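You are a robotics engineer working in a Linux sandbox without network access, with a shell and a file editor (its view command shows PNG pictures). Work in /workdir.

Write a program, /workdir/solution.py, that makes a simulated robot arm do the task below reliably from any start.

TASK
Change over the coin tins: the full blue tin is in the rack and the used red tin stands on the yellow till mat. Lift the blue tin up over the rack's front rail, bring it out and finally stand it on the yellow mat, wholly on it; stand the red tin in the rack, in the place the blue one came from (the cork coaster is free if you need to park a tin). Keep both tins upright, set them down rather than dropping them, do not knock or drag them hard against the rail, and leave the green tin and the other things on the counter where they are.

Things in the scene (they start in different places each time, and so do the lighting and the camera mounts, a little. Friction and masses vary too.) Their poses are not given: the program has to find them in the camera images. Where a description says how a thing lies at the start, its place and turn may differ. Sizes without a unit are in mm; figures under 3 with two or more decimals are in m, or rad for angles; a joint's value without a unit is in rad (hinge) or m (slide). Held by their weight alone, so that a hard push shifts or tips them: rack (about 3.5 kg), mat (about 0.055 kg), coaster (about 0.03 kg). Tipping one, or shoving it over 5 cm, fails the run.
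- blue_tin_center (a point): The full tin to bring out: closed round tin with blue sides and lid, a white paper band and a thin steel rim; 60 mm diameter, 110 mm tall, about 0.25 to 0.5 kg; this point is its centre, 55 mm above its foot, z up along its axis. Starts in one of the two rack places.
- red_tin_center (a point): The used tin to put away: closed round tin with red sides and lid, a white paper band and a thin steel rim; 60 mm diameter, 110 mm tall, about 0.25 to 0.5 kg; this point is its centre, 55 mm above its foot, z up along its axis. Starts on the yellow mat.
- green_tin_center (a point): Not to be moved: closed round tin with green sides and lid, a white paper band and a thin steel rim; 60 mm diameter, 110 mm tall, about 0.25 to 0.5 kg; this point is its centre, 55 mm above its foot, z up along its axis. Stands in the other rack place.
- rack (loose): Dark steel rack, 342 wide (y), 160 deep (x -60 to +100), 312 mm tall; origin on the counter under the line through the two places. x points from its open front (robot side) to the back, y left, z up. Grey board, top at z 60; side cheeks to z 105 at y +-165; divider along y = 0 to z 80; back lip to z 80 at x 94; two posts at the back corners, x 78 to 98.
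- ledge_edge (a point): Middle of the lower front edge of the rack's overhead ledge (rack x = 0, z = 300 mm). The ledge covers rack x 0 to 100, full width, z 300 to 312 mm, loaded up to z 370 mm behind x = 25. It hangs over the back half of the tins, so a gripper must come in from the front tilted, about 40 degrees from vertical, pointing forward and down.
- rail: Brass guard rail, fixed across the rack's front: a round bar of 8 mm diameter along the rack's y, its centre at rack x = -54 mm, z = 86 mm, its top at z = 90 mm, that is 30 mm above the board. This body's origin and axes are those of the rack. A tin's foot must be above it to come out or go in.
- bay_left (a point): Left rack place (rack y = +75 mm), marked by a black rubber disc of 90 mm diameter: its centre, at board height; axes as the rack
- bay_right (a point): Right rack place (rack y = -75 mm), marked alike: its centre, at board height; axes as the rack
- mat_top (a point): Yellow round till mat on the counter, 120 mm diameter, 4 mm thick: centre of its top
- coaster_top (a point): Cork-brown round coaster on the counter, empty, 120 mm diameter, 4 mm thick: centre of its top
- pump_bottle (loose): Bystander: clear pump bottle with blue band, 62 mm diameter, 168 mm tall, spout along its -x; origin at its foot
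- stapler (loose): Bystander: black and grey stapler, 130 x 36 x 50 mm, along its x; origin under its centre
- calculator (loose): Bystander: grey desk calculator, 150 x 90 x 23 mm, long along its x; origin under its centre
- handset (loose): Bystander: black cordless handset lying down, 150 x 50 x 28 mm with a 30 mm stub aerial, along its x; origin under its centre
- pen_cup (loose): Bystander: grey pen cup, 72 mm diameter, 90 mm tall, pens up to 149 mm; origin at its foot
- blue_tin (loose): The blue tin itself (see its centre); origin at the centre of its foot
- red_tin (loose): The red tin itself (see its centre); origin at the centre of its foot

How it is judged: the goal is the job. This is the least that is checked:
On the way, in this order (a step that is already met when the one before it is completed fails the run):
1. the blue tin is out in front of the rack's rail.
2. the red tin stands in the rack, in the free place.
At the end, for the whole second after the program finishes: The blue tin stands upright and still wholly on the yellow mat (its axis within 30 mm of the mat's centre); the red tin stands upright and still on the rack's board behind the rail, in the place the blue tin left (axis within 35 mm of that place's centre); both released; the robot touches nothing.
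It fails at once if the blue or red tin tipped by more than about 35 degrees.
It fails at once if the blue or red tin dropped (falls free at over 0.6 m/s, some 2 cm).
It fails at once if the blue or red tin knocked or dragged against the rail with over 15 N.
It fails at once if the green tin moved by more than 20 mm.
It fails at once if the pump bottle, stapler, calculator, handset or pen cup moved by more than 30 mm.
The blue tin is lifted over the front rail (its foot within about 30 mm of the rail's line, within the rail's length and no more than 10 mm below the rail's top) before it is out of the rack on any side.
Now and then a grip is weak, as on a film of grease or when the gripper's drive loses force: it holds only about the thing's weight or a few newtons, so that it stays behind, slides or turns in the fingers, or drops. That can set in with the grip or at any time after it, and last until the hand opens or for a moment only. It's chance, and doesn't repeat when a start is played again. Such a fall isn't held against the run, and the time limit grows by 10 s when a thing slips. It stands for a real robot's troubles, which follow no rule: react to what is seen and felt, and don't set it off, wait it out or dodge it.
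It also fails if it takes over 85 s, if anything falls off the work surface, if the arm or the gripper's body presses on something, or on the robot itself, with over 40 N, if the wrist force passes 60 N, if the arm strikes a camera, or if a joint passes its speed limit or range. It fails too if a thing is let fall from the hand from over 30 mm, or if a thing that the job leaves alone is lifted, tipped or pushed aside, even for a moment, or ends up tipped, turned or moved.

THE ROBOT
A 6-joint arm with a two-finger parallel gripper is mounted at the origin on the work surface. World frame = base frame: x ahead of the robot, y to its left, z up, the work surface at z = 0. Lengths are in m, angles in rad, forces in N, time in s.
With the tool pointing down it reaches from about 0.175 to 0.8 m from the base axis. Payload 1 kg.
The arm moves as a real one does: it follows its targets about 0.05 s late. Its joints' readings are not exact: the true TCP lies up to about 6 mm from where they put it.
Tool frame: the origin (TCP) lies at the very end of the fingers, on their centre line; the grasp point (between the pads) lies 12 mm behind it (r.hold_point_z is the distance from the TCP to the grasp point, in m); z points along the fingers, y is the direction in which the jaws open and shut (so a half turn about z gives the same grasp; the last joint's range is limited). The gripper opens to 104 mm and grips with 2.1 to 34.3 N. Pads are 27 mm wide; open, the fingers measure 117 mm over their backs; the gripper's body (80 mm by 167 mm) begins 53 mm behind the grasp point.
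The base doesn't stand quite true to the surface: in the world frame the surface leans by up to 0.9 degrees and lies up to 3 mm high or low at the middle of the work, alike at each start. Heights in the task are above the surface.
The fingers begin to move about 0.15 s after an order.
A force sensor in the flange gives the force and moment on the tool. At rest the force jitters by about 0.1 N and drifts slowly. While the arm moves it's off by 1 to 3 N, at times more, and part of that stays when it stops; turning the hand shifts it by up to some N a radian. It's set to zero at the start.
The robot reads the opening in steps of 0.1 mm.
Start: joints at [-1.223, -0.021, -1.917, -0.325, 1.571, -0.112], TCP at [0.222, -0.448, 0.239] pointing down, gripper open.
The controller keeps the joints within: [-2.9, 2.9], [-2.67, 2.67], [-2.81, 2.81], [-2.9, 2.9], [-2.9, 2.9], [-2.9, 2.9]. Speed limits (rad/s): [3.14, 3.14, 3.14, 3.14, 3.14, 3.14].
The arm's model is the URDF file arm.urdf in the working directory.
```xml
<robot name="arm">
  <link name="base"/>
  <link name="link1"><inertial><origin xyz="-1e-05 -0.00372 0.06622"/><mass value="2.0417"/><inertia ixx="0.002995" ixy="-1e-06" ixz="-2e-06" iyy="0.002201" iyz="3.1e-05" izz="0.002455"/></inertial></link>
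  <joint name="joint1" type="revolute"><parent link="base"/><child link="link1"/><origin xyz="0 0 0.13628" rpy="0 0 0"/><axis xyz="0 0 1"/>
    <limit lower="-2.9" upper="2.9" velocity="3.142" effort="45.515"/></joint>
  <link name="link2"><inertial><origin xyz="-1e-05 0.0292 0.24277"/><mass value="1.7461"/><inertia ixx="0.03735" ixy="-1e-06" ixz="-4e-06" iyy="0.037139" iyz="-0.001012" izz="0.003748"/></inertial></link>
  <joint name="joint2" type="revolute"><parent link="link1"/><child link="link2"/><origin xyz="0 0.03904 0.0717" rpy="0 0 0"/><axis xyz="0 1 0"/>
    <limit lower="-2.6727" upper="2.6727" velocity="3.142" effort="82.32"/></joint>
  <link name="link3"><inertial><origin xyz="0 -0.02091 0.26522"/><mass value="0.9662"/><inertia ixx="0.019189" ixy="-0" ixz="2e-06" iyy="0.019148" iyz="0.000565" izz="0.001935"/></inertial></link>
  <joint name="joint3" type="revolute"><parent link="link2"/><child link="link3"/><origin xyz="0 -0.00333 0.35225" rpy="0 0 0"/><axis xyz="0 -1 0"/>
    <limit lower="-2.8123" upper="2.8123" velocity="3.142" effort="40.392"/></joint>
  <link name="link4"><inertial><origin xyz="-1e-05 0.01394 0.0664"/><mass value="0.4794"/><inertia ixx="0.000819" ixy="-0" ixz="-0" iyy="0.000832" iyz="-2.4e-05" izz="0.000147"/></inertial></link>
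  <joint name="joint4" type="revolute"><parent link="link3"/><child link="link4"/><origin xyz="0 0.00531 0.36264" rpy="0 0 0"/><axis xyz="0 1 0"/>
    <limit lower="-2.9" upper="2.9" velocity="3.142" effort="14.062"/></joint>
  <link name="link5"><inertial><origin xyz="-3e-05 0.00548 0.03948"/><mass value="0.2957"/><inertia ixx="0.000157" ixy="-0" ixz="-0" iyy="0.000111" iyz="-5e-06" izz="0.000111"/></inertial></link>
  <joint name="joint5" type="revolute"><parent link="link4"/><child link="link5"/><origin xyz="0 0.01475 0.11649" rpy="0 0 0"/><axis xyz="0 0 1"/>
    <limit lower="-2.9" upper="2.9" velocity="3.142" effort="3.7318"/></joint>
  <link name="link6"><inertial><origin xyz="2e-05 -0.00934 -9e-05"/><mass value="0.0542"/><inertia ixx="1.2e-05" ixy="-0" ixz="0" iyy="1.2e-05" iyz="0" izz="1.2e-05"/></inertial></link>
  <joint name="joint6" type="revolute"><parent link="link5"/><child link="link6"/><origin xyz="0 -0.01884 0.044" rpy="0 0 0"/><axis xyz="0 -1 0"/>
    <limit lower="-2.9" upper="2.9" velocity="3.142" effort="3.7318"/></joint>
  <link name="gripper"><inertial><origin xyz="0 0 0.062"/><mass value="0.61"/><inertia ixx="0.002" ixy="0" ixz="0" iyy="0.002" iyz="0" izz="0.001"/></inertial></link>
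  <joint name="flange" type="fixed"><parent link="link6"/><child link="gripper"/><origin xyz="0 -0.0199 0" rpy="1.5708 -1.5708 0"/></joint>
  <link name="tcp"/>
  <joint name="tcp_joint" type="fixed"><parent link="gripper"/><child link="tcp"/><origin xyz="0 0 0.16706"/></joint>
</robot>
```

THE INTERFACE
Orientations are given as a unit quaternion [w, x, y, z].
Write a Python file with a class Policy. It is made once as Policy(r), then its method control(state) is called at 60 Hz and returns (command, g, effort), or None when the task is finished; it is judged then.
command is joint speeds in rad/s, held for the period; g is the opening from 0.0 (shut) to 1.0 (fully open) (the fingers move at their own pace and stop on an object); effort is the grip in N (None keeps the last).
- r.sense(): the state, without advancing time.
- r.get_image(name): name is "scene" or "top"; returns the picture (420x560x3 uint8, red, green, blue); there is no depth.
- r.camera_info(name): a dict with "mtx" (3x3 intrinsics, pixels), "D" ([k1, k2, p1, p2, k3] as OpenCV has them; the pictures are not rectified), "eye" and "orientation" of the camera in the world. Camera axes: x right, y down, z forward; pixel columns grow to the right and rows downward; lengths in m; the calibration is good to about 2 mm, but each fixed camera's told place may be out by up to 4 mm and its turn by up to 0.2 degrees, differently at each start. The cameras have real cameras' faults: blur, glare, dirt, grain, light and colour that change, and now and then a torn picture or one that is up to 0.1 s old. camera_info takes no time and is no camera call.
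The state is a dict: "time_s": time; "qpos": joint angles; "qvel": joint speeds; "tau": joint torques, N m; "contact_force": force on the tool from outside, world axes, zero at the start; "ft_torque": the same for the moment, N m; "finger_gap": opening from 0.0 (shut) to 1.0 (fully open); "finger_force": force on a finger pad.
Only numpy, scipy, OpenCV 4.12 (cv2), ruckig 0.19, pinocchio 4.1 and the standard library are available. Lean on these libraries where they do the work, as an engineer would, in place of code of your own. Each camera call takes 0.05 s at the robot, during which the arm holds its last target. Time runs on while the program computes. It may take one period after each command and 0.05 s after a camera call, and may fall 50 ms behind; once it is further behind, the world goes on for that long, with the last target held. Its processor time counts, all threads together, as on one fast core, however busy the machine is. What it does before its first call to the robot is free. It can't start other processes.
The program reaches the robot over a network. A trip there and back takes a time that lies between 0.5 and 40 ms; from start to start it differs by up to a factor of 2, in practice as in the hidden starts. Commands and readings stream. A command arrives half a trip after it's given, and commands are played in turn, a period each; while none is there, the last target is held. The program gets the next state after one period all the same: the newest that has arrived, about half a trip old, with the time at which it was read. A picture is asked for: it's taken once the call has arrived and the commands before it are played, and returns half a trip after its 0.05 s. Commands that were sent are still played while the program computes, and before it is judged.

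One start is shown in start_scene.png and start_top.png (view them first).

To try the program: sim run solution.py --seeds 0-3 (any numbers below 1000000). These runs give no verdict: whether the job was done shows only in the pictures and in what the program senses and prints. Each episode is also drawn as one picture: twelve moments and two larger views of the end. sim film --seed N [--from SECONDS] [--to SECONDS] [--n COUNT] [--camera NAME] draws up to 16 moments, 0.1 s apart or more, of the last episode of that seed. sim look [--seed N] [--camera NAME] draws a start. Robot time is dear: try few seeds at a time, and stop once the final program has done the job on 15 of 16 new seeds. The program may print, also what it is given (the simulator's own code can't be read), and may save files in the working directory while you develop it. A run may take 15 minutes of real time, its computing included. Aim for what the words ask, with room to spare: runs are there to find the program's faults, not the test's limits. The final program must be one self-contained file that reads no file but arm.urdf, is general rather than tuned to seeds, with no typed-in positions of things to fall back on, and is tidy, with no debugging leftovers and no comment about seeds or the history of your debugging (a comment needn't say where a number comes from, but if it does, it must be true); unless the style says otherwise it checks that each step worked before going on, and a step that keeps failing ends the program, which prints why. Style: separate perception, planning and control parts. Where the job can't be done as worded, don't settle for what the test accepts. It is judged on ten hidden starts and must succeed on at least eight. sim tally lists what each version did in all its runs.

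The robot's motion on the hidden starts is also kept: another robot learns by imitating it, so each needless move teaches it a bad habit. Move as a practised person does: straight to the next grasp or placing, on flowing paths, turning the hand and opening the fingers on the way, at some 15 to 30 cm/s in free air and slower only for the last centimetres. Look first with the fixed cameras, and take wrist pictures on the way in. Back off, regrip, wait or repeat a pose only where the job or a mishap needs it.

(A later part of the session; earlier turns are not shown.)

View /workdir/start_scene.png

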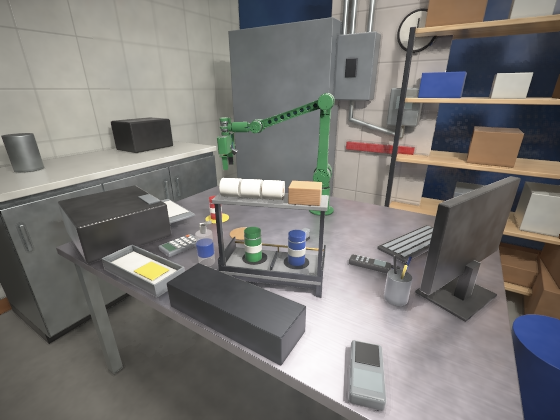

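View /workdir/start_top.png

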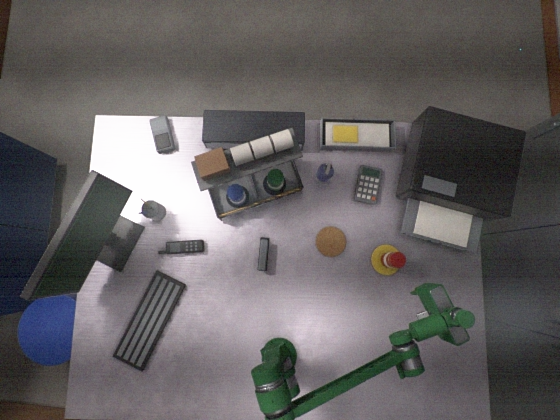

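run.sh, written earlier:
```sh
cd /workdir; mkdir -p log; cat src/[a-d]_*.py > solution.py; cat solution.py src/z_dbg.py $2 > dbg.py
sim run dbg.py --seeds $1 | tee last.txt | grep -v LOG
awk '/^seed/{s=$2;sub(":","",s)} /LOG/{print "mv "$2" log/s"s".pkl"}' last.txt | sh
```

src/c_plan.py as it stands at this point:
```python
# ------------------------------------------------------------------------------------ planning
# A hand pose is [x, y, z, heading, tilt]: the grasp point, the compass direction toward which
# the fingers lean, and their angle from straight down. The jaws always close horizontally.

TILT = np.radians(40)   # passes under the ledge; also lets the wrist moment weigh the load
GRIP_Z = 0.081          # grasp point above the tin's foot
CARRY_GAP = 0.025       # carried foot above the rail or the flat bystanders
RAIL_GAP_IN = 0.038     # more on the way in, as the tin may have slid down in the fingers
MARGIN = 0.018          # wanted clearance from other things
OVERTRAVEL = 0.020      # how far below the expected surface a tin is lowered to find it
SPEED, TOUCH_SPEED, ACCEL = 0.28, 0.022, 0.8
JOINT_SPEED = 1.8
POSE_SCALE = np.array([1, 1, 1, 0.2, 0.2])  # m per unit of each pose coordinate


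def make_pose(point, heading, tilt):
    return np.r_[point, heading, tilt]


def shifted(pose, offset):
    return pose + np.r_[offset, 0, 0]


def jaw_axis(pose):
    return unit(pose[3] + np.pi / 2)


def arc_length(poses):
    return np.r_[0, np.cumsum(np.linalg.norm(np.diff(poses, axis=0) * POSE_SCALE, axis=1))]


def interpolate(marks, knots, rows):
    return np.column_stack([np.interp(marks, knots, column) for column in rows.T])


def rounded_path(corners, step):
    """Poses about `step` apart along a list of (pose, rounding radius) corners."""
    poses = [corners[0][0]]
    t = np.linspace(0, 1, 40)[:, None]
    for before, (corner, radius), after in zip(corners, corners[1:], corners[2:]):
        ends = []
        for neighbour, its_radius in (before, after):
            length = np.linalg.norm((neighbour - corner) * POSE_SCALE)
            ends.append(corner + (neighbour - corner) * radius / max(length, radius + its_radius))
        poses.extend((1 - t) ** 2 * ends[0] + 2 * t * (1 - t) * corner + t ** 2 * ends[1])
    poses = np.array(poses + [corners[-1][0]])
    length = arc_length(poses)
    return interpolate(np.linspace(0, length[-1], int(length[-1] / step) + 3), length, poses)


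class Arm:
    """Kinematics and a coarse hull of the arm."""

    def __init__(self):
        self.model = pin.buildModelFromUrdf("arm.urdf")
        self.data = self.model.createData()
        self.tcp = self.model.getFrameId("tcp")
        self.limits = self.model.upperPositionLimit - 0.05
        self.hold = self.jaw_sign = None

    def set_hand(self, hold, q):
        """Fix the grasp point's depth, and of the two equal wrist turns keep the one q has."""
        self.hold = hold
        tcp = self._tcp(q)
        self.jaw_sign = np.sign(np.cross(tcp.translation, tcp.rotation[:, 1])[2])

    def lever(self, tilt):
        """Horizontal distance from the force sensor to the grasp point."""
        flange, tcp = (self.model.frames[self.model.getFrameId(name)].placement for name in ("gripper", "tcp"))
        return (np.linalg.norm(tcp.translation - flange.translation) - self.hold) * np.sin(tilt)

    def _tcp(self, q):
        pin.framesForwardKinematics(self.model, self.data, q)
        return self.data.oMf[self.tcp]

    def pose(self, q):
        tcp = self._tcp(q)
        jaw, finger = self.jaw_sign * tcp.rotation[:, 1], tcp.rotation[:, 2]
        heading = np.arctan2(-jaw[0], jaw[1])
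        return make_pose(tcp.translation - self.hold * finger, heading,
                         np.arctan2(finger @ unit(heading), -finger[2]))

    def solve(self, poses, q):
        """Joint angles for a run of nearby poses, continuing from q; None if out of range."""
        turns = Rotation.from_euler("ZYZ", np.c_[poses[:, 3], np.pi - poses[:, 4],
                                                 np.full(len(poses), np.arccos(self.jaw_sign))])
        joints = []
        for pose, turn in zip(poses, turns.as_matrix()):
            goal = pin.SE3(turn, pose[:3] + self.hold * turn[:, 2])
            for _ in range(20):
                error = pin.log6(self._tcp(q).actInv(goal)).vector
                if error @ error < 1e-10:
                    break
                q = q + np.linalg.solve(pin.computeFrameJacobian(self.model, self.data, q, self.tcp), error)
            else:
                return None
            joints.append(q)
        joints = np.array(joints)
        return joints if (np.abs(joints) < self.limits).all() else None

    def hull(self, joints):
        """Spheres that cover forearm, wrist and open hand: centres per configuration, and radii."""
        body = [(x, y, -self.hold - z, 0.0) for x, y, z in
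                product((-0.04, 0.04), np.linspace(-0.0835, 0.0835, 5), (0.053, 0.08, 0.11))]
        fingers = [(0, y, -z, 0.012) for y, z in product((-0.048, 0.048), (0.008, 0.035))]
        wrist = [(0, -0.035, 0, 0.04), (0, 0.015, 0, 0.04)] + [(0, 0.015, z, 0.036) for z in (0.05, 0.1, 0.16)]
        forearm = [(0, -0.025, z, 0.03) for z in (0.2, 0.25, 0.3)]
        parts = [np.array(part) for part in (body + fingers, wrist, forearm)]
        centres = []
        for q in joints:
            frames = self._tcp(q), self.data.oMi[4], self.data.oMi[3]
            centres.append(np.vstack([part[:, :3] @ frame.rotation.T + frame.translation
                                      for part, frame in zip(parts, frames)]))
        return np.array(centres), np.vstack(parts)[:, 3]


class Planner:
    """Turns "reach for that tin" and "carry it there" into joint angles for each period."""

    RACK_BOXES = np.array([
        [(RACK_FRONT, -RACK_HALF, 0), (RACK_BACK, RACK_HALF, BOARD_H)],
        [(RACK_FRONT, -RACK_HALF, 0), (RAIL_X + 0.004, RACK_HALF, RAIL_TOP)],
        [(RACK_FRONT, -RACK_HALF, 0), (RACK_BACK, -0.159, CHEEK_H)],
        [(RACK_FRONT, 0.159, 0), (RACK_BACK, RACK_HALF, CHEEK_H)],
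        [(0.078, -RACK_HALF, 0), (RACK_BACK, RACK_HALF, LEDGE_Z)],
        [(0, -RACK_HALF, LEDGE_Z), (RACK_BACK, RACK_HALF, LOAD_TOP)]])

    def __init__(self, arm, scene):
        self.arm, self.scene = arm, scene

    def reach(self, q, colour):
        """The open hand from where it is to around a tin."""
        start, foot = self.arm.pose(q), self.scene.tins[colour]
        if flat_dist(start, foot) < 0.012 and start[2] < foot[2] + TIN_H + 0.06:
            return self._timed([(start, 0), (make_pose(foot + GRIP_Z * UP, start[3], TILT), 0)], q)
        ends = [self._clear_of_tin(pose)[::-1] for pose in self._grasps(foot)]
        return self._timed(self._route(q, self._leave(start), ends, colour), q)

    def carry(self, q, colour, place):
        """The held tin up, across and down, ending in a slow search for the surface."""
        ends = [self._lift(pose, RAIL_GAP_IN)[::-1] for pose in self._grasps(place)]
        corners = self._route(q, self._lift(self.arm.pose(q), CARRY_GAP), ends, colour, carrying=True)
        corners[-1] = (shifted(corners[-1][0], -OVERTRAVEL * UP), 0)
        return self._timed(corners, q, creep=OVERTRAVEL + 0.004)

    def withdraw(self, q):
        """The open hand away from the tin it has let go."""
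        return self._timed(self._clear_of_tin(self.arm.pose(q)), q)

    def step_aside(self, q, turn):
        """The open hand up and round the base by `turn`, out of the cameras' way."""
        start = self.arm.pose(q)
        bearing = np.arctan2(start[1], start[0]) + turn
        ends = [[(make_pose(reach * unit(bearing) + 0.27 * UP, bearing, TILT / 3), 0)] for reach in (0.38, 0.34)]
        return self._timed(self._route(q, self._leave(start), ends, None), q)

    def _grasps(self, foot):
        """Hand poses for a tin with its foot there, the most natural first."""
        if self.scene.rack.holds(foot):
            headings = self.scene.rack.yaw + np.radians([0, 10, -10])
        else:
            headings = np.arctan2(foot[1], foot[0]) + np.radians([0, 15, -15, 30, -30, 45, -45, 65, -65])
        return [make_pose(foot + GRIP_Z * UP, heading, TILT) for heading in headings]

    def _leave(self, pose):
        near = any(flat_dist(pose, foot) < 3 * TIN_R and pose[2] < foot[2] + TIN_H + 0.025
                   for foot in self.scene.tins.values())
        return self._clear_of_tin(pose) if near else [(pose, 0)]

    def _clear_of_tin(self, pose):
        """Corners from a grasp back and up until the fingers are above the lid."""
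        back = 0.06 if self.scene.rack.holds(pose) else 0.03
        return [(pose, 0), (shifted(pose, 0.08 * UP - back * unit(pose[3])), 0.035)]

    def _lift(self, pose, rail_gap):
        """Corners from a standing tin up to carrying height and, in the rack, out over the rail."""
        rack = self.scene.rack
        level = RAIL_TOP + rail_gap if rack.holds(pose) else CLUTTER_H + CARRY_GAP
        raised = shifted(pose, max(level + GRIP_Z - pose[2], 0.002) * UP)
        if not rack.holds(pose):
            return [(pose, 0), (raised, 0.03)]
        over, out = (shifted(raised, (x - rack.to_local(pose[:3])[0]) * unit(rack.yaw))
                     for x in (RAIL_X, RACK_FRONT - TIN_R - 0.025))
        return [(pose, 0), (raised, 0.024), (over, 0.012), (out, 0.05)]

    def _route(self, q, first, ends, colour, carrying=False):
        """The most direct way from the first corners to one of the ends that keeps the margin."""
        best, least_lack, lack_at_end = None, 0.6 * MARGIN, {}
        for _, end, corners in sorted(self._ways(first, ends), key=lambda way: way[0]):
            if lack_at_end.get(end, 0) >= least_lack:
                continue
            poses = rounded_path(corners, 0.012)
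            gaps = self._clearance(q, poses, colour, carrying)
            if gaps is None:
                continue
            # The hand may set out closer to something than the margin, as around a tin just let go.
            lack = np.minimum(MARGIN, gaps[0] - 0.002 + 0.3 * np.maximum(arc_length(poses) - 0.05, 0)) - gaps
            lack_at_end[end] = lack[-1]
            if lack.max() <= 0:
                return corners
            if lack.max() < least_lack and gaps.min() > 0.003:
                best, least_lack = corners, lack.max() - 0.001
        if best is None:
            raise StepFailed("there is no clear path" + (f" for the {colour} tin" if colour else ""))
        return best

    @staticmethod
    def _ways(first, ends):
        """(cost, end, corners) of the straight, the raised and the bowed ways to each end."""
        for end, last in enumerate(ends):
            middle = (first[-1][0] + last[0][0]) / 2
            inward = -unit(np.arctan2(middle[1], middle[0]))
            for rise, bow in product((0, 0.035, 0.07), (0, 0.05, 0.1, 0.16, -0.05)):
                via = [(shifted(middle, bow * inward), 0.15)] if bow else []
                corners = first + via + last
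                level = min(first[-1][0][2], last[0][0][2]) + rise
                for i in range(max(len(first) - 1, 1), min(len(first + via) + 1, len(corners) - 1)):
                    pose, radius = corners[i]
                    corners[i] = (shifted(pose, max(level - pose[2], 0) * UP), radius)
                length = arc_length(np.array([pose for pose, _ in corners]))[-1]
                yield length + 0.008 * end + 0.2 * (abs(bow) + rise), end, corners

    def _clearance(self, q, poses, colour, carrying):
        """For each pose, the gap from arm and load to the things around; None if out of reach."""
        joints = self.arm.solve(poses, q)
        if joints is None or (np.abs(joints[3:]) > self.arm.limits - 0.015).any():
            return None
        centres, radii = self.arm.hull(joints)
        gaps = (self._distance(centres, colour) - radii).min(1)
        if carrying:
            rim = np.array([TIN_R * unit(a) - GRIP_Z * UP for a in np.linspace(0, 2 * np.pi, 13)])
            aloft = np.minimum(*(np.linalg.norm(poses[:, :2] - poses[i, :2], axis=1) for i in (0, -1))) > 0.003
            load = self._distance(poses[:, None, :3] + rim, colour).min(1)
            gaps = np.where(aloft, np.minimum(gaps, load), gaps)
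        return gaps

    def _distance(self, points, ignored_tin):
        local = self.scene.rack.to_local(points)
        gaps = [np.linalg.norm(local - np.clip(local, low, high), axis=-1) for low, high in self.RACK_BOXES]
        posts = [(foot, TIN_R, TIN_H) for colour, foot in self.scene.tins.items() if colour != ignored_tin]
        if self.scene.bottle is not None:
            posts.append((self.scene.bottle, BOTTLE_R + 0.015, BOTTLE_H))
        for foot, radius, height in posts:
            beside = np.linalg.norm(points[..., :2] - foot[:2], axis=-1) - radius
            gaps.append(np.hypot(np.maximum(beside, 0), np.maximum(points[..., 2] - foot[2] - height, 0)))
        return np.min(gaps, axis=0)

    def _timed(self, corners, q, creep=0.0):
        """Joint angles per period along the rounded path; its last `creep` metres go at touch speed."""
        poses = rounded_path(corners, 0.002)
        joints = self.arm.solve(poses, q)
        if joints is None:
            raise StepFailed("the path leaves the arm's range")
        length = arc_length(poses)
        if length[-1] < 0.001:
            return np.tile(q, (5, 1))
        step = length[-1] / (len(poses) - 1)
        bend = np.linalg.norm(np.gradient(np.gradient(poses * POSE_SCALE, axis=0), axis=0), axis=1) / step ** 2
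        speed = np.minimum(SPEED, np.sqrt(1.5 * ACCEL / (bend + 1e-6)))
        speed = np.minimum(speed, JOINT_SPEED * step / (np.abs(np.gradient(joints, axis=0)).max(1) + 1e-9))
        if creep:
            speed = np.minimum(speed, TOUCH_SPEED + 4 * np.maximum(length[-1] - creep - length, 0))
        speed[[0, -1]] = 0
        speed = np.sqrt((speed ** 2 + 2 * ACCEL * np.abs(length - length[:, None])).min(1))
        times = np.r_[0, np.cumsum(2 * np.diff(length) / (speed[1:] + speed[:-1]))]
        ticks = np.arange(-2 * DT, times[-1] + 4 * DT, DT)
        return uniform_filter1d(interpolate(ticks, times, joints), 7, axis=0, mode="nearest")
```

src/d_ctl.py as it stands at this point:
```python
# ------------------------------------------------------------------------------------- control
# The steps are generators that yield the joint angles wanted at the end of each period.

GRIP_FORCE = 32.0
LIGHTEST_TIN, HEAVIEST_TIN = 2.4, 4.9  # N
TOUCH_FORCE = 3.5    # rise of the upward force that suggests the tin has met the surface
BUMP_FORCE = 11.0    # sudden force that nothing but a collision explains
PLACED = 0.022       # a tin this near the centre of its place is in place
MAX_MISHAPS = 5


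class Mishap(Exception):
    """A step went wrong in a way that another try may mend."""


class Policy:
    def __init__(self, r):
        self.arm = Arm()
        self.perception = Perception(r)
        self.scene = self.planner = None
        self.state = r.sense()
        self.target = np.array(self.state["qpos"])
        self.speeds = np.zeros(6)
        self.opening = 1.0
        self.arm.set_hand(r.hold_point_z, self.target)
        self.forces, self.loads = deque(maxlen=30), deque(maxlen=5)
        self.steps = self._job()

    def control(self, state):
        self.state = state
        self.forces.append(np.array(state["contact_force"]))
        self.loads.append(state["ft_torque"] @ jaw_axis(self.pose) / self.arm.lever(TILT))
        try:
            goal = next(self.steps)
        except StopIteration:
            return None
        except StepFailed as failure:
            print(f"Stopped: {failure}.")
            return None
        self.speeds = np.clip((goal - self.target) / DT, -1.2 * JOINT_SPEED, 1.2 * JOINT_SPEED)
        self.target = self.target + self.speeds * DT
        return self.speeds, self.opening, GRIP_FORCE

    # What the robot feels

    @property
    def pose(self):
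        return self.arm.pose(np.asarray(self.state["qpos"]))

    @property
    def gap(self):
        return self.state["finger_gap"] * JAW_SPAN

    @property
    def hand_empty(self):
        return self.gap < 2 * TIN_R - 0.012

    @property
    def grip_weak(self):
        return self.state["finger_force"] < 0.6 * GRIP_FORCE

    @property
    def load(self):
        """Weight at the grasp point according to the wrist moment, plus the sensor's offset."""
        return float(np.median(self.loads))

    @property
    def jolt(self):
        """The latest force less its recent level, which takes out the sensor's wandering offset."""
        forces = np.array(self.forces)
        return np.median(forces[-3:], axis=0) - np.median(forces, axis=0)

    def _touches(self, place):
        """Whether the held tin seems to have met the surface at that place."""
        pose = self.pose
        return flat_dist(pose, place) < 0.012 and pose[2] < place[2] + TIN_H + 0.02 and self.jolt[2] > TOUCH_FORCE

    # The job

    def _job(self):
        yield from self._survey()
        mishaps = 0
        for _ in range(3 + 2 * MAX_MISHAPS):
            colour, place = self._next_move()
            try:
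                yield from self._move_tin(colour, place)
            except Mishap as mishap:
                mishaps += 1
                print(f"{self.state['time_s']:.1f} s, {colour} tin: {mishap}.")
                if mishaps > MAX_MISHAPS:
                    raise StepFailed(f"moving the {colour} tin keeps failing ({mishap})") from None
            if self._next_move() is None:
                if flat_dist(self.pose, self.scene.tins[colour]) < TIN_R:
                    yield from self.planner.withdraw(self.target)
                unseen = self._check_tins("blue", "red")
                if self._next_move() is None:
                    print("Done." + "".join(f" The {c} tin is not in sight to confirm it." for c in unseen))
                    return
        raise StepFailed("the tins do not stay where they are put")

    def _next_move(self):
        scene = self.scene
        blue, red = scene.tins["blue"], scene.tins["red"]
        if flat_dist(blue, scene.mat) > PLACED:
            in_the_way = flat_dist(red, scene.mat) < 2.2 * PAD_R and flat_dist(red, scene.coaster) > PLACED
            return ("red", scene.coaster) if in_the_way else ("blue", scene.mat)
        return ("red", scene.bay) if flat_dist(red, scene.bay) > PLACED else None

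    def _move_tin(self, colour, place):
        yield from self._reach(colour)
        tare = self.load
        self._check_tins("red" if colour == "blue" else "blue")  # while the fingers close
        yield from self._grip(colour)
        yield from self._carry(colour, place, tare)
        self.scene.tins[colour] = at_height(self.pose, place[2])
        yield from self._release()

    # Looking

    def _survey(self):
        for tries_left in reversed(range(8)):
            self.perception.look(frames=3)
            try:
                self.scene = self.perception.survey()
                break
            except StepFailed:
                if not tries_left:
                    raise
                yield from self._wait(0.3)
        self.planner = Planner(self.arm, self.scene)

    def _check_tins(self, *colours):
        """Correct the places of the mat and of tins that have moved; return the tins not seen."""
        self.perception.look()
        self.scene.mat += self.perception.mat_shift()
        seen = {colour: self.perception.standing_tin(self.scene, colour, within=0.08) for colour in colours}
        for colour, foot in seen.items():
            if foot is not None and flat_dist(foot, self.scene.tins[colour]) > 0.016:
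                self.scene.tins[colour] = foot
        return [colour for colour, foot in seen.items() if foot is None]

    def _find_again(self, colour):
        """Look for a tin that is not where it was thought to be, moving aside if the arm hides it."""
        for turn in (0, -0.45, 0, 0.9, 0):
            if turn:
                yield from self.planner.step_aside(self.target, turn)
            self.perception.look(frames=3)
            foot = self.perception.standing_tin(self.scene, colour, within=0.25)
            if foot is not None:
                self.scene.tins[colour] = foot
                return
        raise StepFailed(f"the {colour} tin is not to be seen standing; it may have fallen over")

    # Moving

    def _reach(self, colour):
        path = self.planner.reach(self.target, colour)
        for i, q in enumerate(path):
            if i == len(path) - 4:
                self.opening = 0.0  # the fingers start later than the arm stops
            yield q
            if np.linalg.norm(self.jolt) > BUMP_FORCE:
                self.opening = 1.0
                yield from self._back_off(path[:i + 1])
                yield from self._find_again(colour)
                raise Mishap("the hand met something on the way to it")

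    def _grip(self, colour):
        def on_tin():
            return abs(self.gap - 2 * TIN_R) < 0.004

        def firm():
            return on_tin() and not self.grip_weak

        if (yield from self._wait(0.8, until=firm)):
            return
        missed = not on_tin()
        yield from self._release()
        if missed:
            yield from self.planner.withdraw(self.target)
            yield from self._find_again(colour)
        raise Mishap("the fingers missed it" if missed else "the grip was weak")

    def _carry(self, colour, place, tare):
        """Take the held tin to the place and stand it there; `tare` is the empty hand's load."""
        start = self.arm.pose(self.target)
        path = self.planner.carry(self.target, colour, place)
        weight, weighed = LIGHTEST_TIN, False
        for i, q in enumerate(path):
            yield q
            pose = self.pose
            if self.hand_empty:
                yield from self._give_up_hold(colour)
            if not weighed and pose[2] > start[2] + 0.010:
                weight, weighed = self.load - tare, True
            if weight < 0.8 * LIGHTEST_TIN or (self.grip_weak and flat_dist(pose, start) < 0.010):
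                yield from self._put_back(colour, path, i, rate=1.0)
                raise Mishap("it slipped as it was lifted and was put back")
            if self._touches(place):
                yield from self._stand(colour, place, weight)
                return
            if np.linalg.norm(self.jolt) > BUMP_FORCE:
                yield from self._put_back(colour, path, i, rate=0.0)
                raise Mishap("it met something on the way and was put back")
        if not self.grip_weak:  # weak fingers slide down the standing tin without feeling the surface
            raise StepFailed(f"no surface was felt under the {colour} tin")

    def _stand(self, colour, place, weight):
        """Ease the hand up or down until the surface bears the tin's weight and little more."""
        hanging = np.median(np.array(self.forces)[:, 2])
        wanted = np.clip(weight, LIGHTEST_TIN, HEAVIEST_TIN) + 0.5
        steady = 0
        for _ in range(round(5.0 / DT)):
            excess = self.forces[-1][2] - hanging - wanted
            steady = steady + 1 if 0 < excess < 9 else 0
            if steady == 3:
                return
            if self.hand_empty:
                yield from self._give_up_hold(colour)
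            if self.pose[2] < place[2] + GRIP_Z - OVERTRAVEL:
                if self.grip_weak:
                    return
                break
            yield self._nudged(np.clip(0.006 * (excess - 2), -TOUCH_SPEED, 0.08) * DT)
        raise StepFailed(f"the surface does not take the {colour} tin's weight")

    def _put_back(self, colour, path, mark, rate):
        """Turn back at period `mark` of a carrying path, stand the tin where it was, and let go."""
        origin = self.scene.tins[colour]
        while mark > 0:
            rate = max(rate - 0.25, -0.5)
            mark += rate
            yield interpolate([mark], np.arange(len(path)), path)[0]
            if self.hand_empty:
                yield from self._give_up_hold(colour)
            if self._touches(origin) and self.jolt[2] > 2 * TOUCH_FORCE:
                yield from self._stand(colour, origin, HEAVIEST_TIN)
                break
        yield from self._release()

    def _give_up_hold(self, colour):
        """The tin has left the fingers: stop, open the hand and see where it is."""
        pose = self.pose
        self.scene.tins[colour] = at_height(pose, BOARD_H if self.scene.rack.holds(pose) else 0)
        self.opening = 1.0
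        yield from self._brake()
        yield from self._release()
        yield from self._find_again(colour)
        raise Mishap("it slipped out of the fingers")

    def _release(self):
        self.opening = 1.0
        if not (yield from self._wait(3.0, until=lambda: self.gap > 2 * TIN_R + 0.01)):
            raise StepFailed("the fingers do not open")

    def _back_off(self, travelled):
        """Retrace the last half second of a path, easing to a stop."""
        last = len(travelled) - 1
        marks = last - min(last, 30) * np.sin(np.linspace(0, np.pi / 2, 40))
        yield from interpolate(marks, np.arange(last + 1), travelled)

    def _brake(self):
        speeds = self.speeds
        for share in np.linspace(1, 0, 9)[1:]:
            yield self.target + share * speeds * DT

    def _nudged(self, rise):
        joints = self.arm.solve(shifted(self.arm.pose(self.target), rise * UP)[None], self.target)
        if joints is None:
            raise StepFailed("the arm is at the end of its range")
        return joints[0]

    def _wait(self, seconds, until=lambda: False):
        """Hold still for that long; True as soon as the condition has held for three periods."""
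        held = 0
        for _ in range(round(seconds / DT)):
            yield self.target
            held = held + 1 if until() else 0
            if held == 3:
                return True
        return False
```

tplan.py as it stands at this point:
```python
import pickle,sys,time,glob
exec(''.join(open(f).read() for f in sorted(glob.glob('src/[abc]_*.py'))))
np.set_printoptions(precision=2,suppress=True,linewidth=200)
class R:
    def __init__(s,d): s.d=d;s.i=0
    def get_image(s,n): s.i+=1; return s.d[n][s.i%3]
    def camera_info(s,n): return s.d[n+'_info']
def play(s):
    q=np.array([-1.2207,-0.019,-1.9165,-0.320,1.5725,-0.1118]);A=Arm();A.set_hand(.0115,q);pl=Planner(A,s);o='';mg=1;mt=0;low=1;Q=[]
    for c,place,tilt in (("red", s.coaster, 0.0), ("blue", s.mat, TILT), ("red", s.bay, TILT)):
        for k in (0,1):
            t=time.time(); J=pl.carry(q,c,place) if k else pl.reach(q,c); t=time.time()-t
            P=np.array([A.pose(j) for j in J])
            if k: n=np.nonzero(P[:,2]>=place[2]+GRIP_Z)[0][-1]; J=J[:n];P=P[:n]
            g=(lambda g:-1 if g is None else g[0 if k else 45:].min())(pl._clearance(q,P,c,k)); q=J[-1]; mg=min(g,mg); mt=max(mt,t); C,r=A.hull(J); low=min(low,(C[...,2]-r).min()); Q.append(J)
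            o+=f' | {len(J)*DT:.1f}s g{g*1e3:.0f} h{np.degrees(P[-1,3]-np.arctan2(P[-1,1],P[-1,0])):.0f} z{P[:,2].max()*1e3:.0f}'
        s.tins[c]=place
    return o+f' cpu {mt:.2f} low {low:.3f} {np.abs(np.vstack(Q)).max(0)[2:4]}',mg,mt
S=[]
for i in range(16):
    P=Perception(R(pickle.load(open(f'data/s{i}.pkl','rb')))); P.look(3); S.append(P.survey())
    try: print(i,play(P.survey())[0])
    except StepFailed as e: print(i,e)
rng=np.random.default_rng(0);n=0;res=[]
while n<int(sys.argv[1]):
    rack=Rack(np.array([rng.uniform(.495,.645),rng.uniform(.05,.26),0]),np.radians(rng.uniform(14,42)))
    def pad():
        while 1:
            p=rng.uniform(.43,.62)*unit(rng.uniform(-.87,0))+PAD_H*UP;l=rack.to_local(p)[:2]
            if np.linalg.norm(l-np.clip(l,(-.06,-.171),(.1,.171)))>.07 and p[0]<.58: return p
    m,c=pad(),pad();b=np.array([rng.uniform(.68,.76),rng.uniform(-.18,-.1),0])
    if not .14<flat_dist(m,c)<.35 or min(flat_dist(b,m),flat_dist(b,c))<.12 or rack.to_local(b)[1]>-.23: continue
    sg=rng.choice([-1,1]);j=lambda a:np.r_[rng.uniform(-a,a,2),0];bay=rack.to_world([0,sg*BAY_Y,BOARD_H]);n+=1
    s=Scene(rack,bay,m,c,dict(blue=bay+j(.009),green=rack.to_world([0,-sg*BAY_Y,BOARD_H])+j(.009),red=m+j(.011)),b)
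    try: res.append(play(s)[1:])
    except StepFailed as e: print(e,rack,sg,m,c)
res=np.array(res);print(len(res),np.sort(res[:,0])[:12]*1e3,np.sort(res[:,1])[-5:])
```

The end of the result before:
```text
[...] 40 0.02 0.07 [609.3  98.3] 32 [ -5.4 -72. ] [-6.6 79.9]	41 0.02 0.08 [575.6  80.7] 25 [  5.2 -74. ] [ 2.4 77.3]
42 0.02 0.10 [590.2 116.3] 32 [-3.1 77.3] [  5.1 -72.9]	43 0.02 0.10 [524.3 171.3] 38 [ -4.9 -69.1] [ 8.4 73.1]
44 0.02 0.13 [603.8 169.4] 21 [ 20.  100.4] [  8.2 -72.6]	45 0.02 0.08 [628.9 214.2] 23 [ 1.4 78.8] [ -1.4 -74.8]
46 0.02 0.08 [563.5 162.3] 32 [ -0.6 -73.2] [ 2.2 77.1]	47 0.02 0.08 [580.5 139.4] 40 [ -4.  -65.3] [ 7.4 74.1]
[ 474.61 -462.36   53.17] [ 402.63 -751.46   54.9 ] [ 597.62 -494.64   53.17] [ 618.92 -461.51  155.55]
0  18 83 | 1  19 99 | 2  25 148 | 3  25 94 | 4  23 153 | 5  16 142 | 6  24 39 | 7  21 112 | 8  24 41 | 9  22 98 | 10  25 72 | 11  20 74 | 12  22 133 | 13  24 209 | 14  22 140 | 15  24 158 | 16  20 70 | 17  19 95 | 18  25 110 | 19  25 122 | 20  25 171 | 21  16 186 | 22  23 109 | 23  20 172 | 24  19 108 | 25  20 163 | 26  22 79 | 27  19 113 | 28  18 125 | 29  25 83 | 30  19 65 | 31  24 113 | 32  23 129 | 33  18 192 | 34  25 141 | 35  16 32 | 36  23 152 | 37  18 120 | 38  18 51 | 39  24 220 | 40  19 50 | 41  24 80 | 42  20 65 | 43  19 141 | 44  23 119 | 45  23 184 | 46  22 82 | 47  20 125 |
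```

```bash
cd /workdir; python - <<'E'
def rep(a,b):
    global s
    assert a in s,a
    s=s.replace(a,b)
s=open('src/c_plan.py').read()
rep('''        over, out = (shifted(raised, (x - rack.to_local(pose[:3])[0]) * unit(rack.yaw))
                     for x in (RAIL_X, RACK_FRONT - TIN_R - 0.025))
        return [(pose, 0), (raised, 0.024),''','''        # Rising to the line of the two places leaves room both to the ledge and to the rail.
        up, over, out = (shifted(raised, (x - rack.to_local(pose[:3])[0]) * unit(rack.yaw))
                         for x in (0, RAIL_X, RACK_FRONT - TIN_R - 0.025))
        return [(pose, 0), (up, 0.024),''')
rep('''            aloft = np.minimum(*(np.linalg.norm(poses[:, :2] - poses[i, :2], axis=1) for i in (0, -1))) > 0.003
''','''            from_ends = poses[:, None, :3] - poses[[0, -1], :3]
            aloft = np.all((np.linalg.norm(from_ends[..., :2], axis=2) > 0.003)
                           & (np.linalg.norm(from_ends, axis=2) > 0.035), axis=1)
''')
rep('''product((-0.04, 0.04), np.linspace(-0.0835, 0.0835, 5), (0.053, 0.08, 0.11))]''','''product((-0.04, -0.02, 0, 0.04), np.linspace(-0.0835, 0.0835, 5), (0.053, 0.07, 0.09, 0.11))
                if abs(x) == 0.04 or z == 0.053]''')
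open('src/c_plan.py','w').write(s)
s=open('src/d_ctl.py').read()
rep('self.grip_weak and flat_dist(pose, start) < 0.010):','self.grip_weak and flat_dist(pose, start) < 0.010):') if 0 else None
E
sed -i 's/blue=bay+j(.009)/blue=bay+np.array([rng.uniform(-.017,.028),rng.uniform(-.028,.028),0])@rack.axes/; s/print(e,rack,sg,m,c)/print(e,rack,sg,m,c,[rack.to_local(t)*1e3 for t in s.tins.values()])/' tplan.py; python tplan.py 300 | tail -22
```

```text
0  | 1.6s g242 h-0 z248 | 2.1s g86 h-0 z156 | 2.5s g34 h1 z216 | 4.0s g19 h15 z226 | 1.9s g40 h-0 z165 | 3.0s g28 h1 z209 cpu 0.17 low 0.070 [2.64 2.17]
1  | 2.0s g197 h-0 z248 | 2.1s g104 h-0 z156 | 2.2s g38 h27 z215 | 3.3s g22 h30 z196 | 1.9s g37 h15 z166 | 2.5s g28 h28 z209 cpu 0.09 low 0.070 [2.54 2.01]
2  | 1.6s g304 h-0 z248 | 2.1s g159 h-0 z156 | 3.0s g29 h-7 z217 | 4.0s g24 h15 z196 | 1.8s g37 h-0 z165 | 3.5s g28 h-6 z209 cpu 0.02 low 0.070 [2.7  2.15]
3  | 1.7s g180 h-0 z248 | 2.3s g42 h0 z156 | 2.1s g34 h4 z215 | 3.8s g24 h15 z226 | 2.0s g39 h-0 z166 | 2.6s g28 h5 z209 cpu 0.13 low 0.070 [2.7  2.27]
4  | 2.1s g197 h-0 z248 | 1.9s g197 h15 z156 | 3.0s g38 h15 z217 | 2.8s g22 h30 z196 | 1.7s g61 h30 z165 | 3.3s g28 h15 z209 cpu 0.01 low 0.070 [2.68 2.19]
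5  | 2.0s g126 h-0 z248 | 2.0s g47 h0 z156 | 1.8s g36 h18 z213 | 2.9s g22 h30 z226 | 1.7s g37 h15 z165 | 2.2s g28 h29 z209 cpu 0.09 low 0.070 [2.64 2.27]
6  | 2.7s g42 h-0 z248 | 2.5s g42 h15 z156 | 3.4s g33 h0 z218 | 2.8s g23 h15 z196 | 2.3s g39 h15 z165 | 3.9s g28 h1 z209 cpu 0.01 low 0.070 [2.57 2.04]
7  | 2.5s g70 h-0 z248 | 2.0s g63 h15 z156 | 3.0s g33 h10 z217 | 3.1s g23 h15 z196 | 1.8s g45 h15 z165 | 3.5s g28 h11 z209 cpu 0.01 low 0.070 [2.67 1.99]
8  | 2.5s g48 h-0 z248 | 2.2s g48 h15 z156 | 3.0s g33 h19 z217 | 2.6s g23 h30 z196 | 2.0s g39 h15 z165 | 3.5s g28 h20 z209 cpu 0.03 low 0.070 [2.62 2.03]
9  | 2.0s g184 h-0 z248 | 1.9s g127 h-0 z156 | 2.5s g39 h2 z216 | 3.8s g22 h15 z226 | 1.7s g48 h-0 z165 | 3.0s g28 h1 z209 cpu 0.17 low 0.070 [2.58 2.19]
10  | 1.7s g241 h-0 z248 | 2.0s g141 h-0 z156 | 2.7s g34 h-1 z217 | 4.1s g22 h15 z226 | 1.8s g39 h-0 z165 | 3.2s g28 h-0 z209 cpu 0.19 low 0.070 [2.58 2.15]
11  | 2.0s g162 h-0 z248 | 2.0s g89 h-0 z156 | 2.6s g40 h-3 z217 | 3.7s g20 h15 z196 | 1.8s g37 h-0 z165 | 3.2s g28 h-3 z209 cpu 0.02 low 0.070 [2.55 1.98]
12  | 2.7s g98 h-0 z248 | 2.1s g98 h15 z156 | 3.2s g40 h-10 z218 | 3.0s g23 h15 z196 | 1.9s g44 h15 z165 | 3.8s g28 h-11 z209 cpu 0.01 low 0.070 [2.52 2.01]
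13  | 2.2s g134 h-0 z248 | 2.0s g64 h-0 z156 | 2.0s g37 h3 z214 | 3.1s g22 h15 z196 | 1.8s g37 h-0 z165 | 2.4s g28 h3 z209 cpu 0.09 low 0.070 [2.73 2.19]
14  | 2.6s g81 h-0 z248 | 2.2s g81 h15 z156 | 2.5s g40 h35 z216 | 2.0s g22 h30 z196 | 2.0s g43 h30 z165 | 2.9s g22 h35 z209 cpu 0.02 low 0.070 [2.68 2.27]
15  | 2.7s g66 h-0 z248 | 2.1s g66 h15 z156 | 2.9s g35 h-2 z217 | 2.6s g24 h15 z196 | 1.8s g42 h15 z165 | 3.4s g28 h-2 z209 cpu 0.02 low 0.070 [2.64 2.08]
300 [10.9  13.83 14.82 14.85 15.05 15.07 15.22 15.24 15.39 15.44 15.47 15.47] [0.45 0.5  0.55 0.56 0.58]
```

```bash
cd /workdir; for s in 324 325 326 327 328 329 330; do cp $(sim look --seed $s --camera top | awk '{print $2}') pics/L$s.png; done
S=$(python -c "
import cv2,pickle,numpy as np
def f(i):
    g=cv2.resize(i,(140,105),interpolation=cv2.INTER_AREA).mean(2); g=np.log(g+10); return (g-cv2.blur(g,(7,7))).ravel()
a=f(pickle.load(open('data/s44.pkl','rb'))['top'][0])
print(max(range(324,331),key=lambda s:np.corrcoef(a,f(cv2.imread(f'pics/L{s}.png')))[0,1]))"); sh run.sh 200; sh run.sh $S; python -c "
import pickle;L=pickle.load(open('log/s$S.pkl','rb'));print([l['tpose'].round(3) for l,m in zip(L,L[1:]) if '_grip' in l['ph'] and '_grip' not in m['ph']])"; sim tally | tail -2
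```

```text
seed 200: ran (21.94 s, 0.19 s of it while the program computed)
  peaks : {'wrist_N': 5.55, 'joint_speed': 0.4}
    Done.
     blue [  1.1 -14. ] red [ 1.7 -7. ] green [-0.7 -0.2] touch [6, 7, 63] dips [] jolt 6.9
1 run
seed 200 drawn, picture: /workdir/pics/film_98_200.png
seed 327: ran (21.28 s, 0.3 s of it while the program computed)
  peaks : {'wrist_N': 6.05, 'joint_speed': 0.37}
    Done.
     blue [-5.1 -6.9] red [ 6.2 -2.9] green [-1.9 -0.7] touch [6, 7, 62] dips [] jolt 6.8
1 run
seed 327 drawn, picture: /workdir/pics/film_99_327.png
[array([ 0.503, -0.103,  0.085, -0.203,  0.698]), array([0.587, 0.27 , 0.141, 0.366, 0.698]), array([ 0.465, -0.291,  0.085, -0.297,  0.698])]
version 19, dbg.py: 2 runs, on seeds 200,327; peak wrist force 6 N, highest fall 0 mm, largest shift of a thing to be left alone 0 mm
The program as it stands hasn't run.
```

```bash
cd /workdir; cat src/[a-d]_*.py > solution.py; for r in 400-407 408-415; do sim run solution.py --seeds $r | grep -v -e printed: -e drawn | sed "s,(forces.*limit),,"; done; sim tally | tail -1
python - <<'E'
import cv2,glob,numpy as np
T=[]
for s in range(400,416):
    im=cv2.imread(glob.glob(f'pics/film_*_{s}.png')[0]); T.append(cv2.resize(np.hstack([im[815:1015,190:460],im[820:1020,770:1020]]),None,fx=.95,fy=.95))
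cv2.imwrite('pics/end.png',np.vstack([np.hstack(T[k:k+4]) for k in range(0,16,4)]))
E
sed -n '1,/-- planning/p' solution.py | sed -n '205,330p'; grep -n -i -e seed -e pickle -e 'open(' -e print solution.py
```

View /workdir/pics/end.png

```text
seed 400: ran (21.66 s, 0.26 s of it while the program computed)
  peaks : {'wrist_N': 5.3, 'joint_speed': 0.37}
    Done.
seed 401: ran (20.97 s, 0.12 s of it while the program computed)
  peaks : {'wrist_N': 5.74, 'joint_speed': 0.3}
    Done.
seed 402: ran (21.07 s, 0.4 s of it while the program computed)
  peaks : {'wrist_N': 6.06, 'joint_speed': 0.57}
    Done.
seed 403: ran (23.21 s, 0.2 s of it while the program computed)
  peaks : {'wrist_N': 6.27, 'joint_speed': 0.31}
    Done.
seed 404: ran (21.22 s, 0.17 s of it while the program computed)
  peaks : {'wrist_N': 5.28, 'joint_speed': 0.35}
    Done. The blue tin is not in sight to confirm it.
seed 405: ran (20.23 s, 0.27 s of it while the program computed)
  peaks : {'wrist_N': 6.52, 'joint_speed': 0.44}
    Done.
seed 406: ran (22.37 s, 0.21 s of it while the program computed)
  peaks : {'wrist_N': 6.0, 'joint_speed': 0.39}
    Done.
seed 407: ran (21.65 s, 0.2 s of it while the program computed)
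  peaks : {'wrist_N': 6.65, 'joint_speed': 0.39}
    Done.
8 run
seed 408: ran (19.95 s, 0.37 s of it while the program computed)
  peaks : {'wrist_N': 6.31, 'joint_speed': 0.54}
    Done.
seed 409: ran (20.26 s, 0.34 s of it while the program computed)
  peaks : {'wrist_N': 5.82, 'joint_speed': 0.47}
    Done.
seed 410: ran (19.93 s, 0.19 s of it while the program computed)
  peaks : {'wrist_N': 5.55, 'joint_speed': 0.43}
    Done. The blue tin is not in sight to confirm it.
seed 411: ran (20.12 s, 0.17 s of it while the program computed)
  peaks : {'wrist_N': 6.52, 'joint_speed': 0.45}
    Done. The red tin is not in sight to confirm it.
seed 412: ran (18.59 s, 0.26 s of it while the program computed)
  peaks : {'wrist_N': 6.46, 'joint_speed': 0.57}
    Done.
seed 413: ran (20.51 s, 0.13 s of it while the program computed)
  peaks : {'wrist_N': 5.8, 'joint_speed': 0.44}
    8.7 s, blue tin: it slipped as it was lifted and was put back.
    Done.
seed 414: ran (20.6 s, 0.12 s of it while the program computed)
  peaks : {'wrist_N': 5.23, 'joint_speed': 0.34}
    Done.
seed 415: ran (19.41 s, 0.21 s of it while the program computed)
  peaks : {'wrist_N': 5.71, 'joint_speed': 0.57}
    Done.
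8 run
version 20, solution.py as it stands: 16 runs, on seeds 400-415; peak wrist force 7 N, highest fall 0 mm, largest shift of a thing to be left alone 0 mm
        return Match(self.on_plane(pixel, foot[2] + height) - height * UP, self.ray(pixel),
                     float(np.mean(np.minimum(edges[best] / (0.3 * level), 1))), float(edges[best].mean()))

    def search(self, colour, z, radius, span, count=10, cover=MIN_COVER, rack=None):
        """Cylinders of that colour and size standing at height z within reach, best first."""
        size = self.mtx[0, 0] * radius / (self.eye[2] - z)
        inner, outer = int(0.8 * size) * 2 + 1, int(1.6 * size) * 2 + 1
        image = self.colour_map(colour)
        blobs = cv2.blur(image, (inner, inner)) - cv2.blur(image, (outer, outer))
        matches = []
        for _ in range(4 * count):
            _, peak, _, pixel = cv2.minMaxLoc(blobs)
            if peak < 2 or len(matches) == count:
                break
            cv2.circle(blobs, pixel, int(2 * size), 0, -1)
            foot = at_height(self.on_plane(pixel, z + np.mean(span)), z)
            if foot[0] > 0 and REACH[0] < flat_dist(foot, (0, 0)) < REACH[1] + radius:
                matches.append(self.fit(colour, foot, radius, span, int(0.7 * size), rack))
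        return sorted((m for m in matches if m.cover > cover), key=lambda m: -m.score)

    def spill(self, colour, foot):
        """Coloured area around an upright tin's silhouette, relative to the area inside it."""
        image = self.colour_map(colour)
        inside, around = np.zeros((2,) + image.shape, np.uint8)
        for mask, radius in ((inside, TIN_R + 0.008), (around, TIN_H)):
            cv2.fillConvexPoly(mask, np.round(self._outline(foot, radius, BODY)[0]).astype(np.int32), 1)
        coloured = image > 0.5 * np.percentile(image[inside > 0], 90)
        return np.sum(coloured & (around > inside)) / max(np.sum(coloured & (inside > 0)), 1)


def triangulate(matches):
    """The foot that best agrees with every line of sight and with the assumed height."""
    weight = np.outer(UP, UP)
    total = weight @ matches[0].foot
    for match in matches:
        across = np.eye(3) - np.outer(match.ray, match.ray)
        weight, total = weight + across, total + across @ match.foot
    return at_height(np.linalg.solve(weight, total), matches[0].foot[2])


class Perception:
    """Finds things in the latest pair of pictures."""

    def __init__(self, robot):
        self.robot = robot
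        self.top = self.side = self._mat = None

    def look(self, frames=1):
        shots = {name: [self.robot.get_image(name) for _ in range(frames)] for name in ("top", "scene")}
        self.top, self.side = (View(self.robot.camera_info(name), shots[name]) for name in shots)

    def survey(self):
        """The whole scene as it stands at the start."""
        blues = self.top.search("blue", BOARD_H, TIN_R, LID, cover=0.4)  # the ledge may hide part of a lid
        rack, blue, green = self._rack_and_tins(blues)
        red, mat = self._red_on_mat()
        bay = rack.to_world([0, np.copysign(BAY_Y, rack.to_local(blue)[1]), BOARD_H])
        return Scene(rack, bay, mat, self._coaster(rack, mat),
                     {"blue": blue, "green": green, "red": red}, self._bottle(rack, blues))

    def standing_tin(self, scene, colour, within):
        """The foot of the tin if it is seen upright that near to where it was last known, else None."""
        for z, in_rack, cover in ((PAD_H, False, 0.85), (BOARD_H, True, 0.65)):
            for match in self.top.search(colour, z, TIN_R, LID, count=4, cover=cover, rack=scene.rack):
                is_bottle = scene.bottle is not None and flat_dist(match.foot, scene.bottle) < 1.5 * BOTTLE_R
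                if (scene.rack.holds(match.foot) == in_rack and not is_bottle
                        and flat_dist(match.foot, scene.tins[colour]) < within
                        and self.top.spill(colour, match.foot) < 0.35):
                    return self._with_side_view(colour, match)
        return None

    def mat_shift(self):
        """How far the mat has moved since it was last seen; zero while it is hidden."""
        mat = self.top.fit("yellow", self._mat, PAD_R, FLAT, window=9)
        shift = mat.foot - self._mat if mat.cover > 0.9 else np.zeros(3)
        self._mat = self._mat + shift
        return shift

    def _with_side_view(self, colour, match):
        """A tin's foot from the top view, improved by the side view where that shows the tin well."""
        side = self.side.fit(colour, match.foot, TIN_R, BODY)
        return triangulate([match, side]) if side.cover > 0.7 else match.foot

    def _rack_and_tins(self, blues):
        """The rack is where a blue and a green tin stand two places apart behind a brass rail."""
        greens = self.top.search("green", BOARD_H, TIN_R, LID, count=20, cover=0.4)
        options = []
        for blue, green in product(blues, greens):
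            if abs(flat_dist(blue.foot, green.foot) - 2 * BAY_Y) < 0.05:
                rack, contrast = self._fit_rail(blue.foot, green.foot)
                # The side view tells the blue tin from the pump bottle's band.
                shapes = [self.side.fit(colour, tin.foot, TIN_R, BODY).cover
                          for colour, tin in (("blue", blue), ("green", green))]
                if contrast > (2 if shapes[0] > 0.7 else 10):
                    options.append((contrast * blue.cover * green.cover * np.prod(shapes) ** 2, rack, blue, green))
        if not options:
            raise StepFailed("the rack with the blue and the green tin is not to be seen")
        _, rack, blue, green = max(options, key=lambda option: option[0])
        rack = self._centred_on_rail(rack)
        blue = self.top.fit("blue", blue.foot, TIN_R, LID, rack=rack)
        green = self.top.fit("green", green.foot, TIN_R, LID, rack=rack)
        blue_foot, green_foot = self._with_side_view("blue", blue), self._with_side_view("green", green)
        rack.origin += (blue_foot - blue.foot + green_foot - green.foot) / 2
        return rack, blue_foot, green_foot

    def _fit_rail(self, tin_a, tin_b):
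        """The rack pose about two tins that best explains the rail, and its fainter half's contrast."""
        middle, across = at_height((tin_a + tin_b) / 2, 0), np.cross(tin_a - tin_b, UP)
        across *= np.sign(across @ middle)
        heading = np.arctan2(across[1], across[0])
        racks = [Rack(middle + shift * unit(heading), heading + turn)
                 for shift, turn in product(np.linspace(-0.028, 0.02, 25), np.linspace(-0.3, 0.3, 41))]
        ridge = self._rail_ridge(racks, np.linspace(-0.14, 0.14, 24))
        contrast = ridge.reshape(len(racks), 2, -1).mean(2).min(1) ** 2
        return racks[np.argmax(contrast)], contrast.max()

    def _centred_on_rail(self, rack):
        """The rack slid along its rail until the brass lies between its cheeks."""
        along = np.arange(-0.19, 0.191, 0.002)
        ridge = self._rail_ridge([rack], along)[0]
        brass = np.minimum(ridge, 0.8 * np.median(ridge))
        shifts = np.linspace(-0.025, 0.025, 51)
        covered = np.clip((RACK_HALF - np.abs(along - shifts[:, None])) / 0.025, 0, 1) @ brass
        return Rack(rack.to_world([0, shifts[np.argmax(covered)], 0]), rack.yaw)

    def _rail_ridge(self, racks, along):
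673:            print(f"Stopped: {failure}.")
724:                print(f"{self.state['time_s']:.1f} s, {colour} tin: {mishap}.")
732:                    print("Done." + "".join(f" The {c} tin is not in sight to confirm it." for c in unseen))
```

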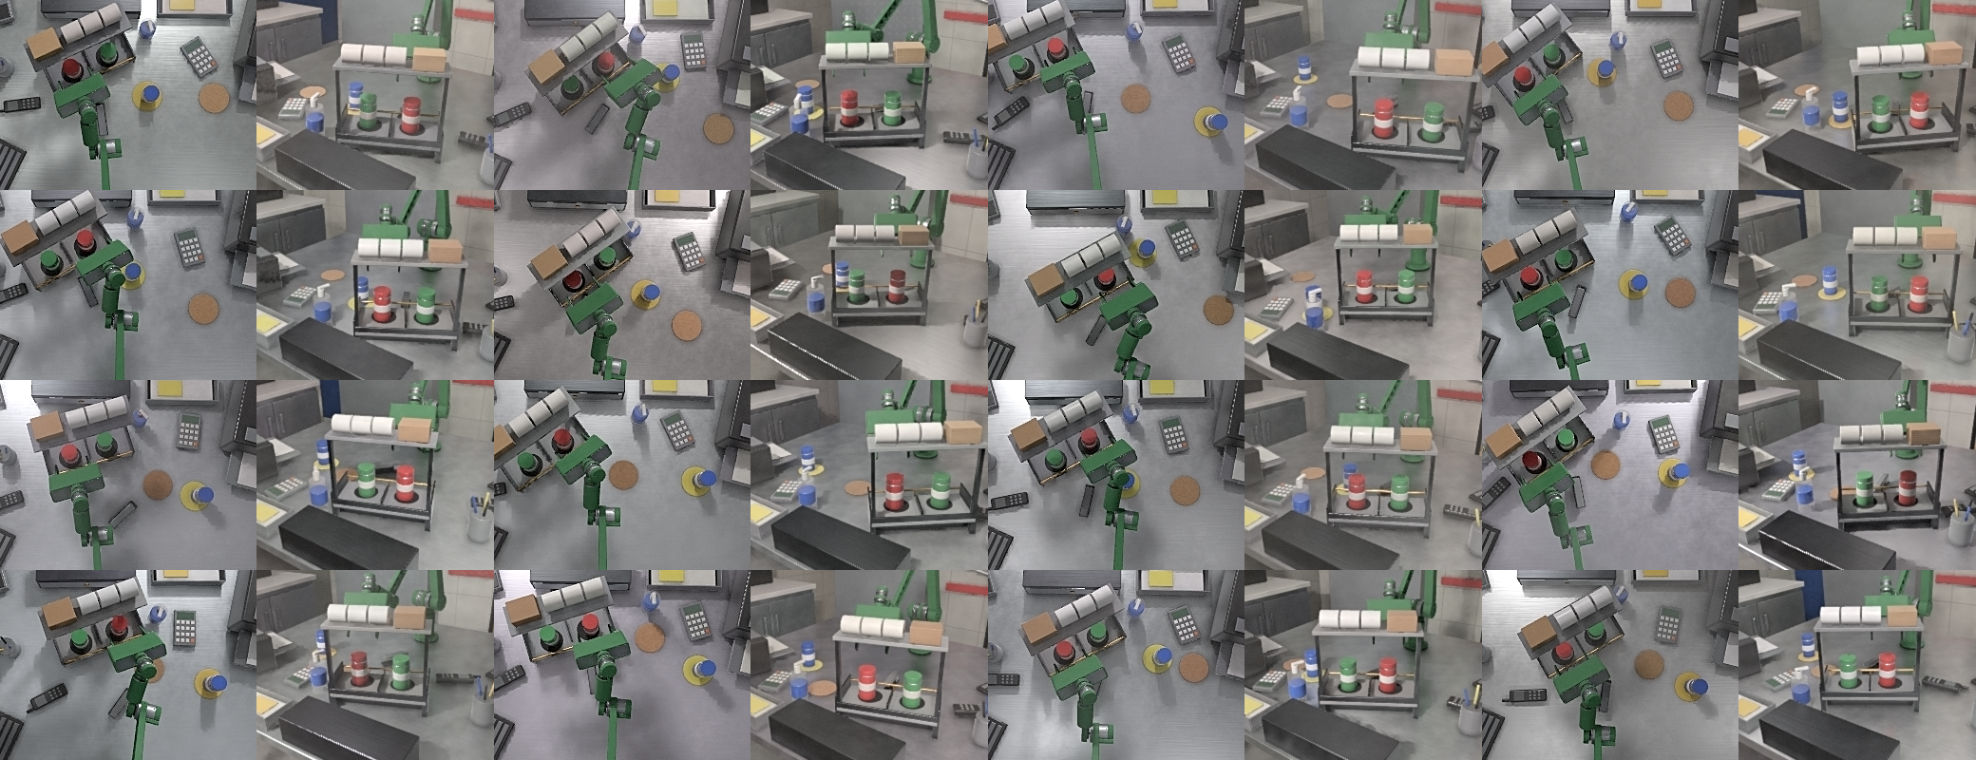

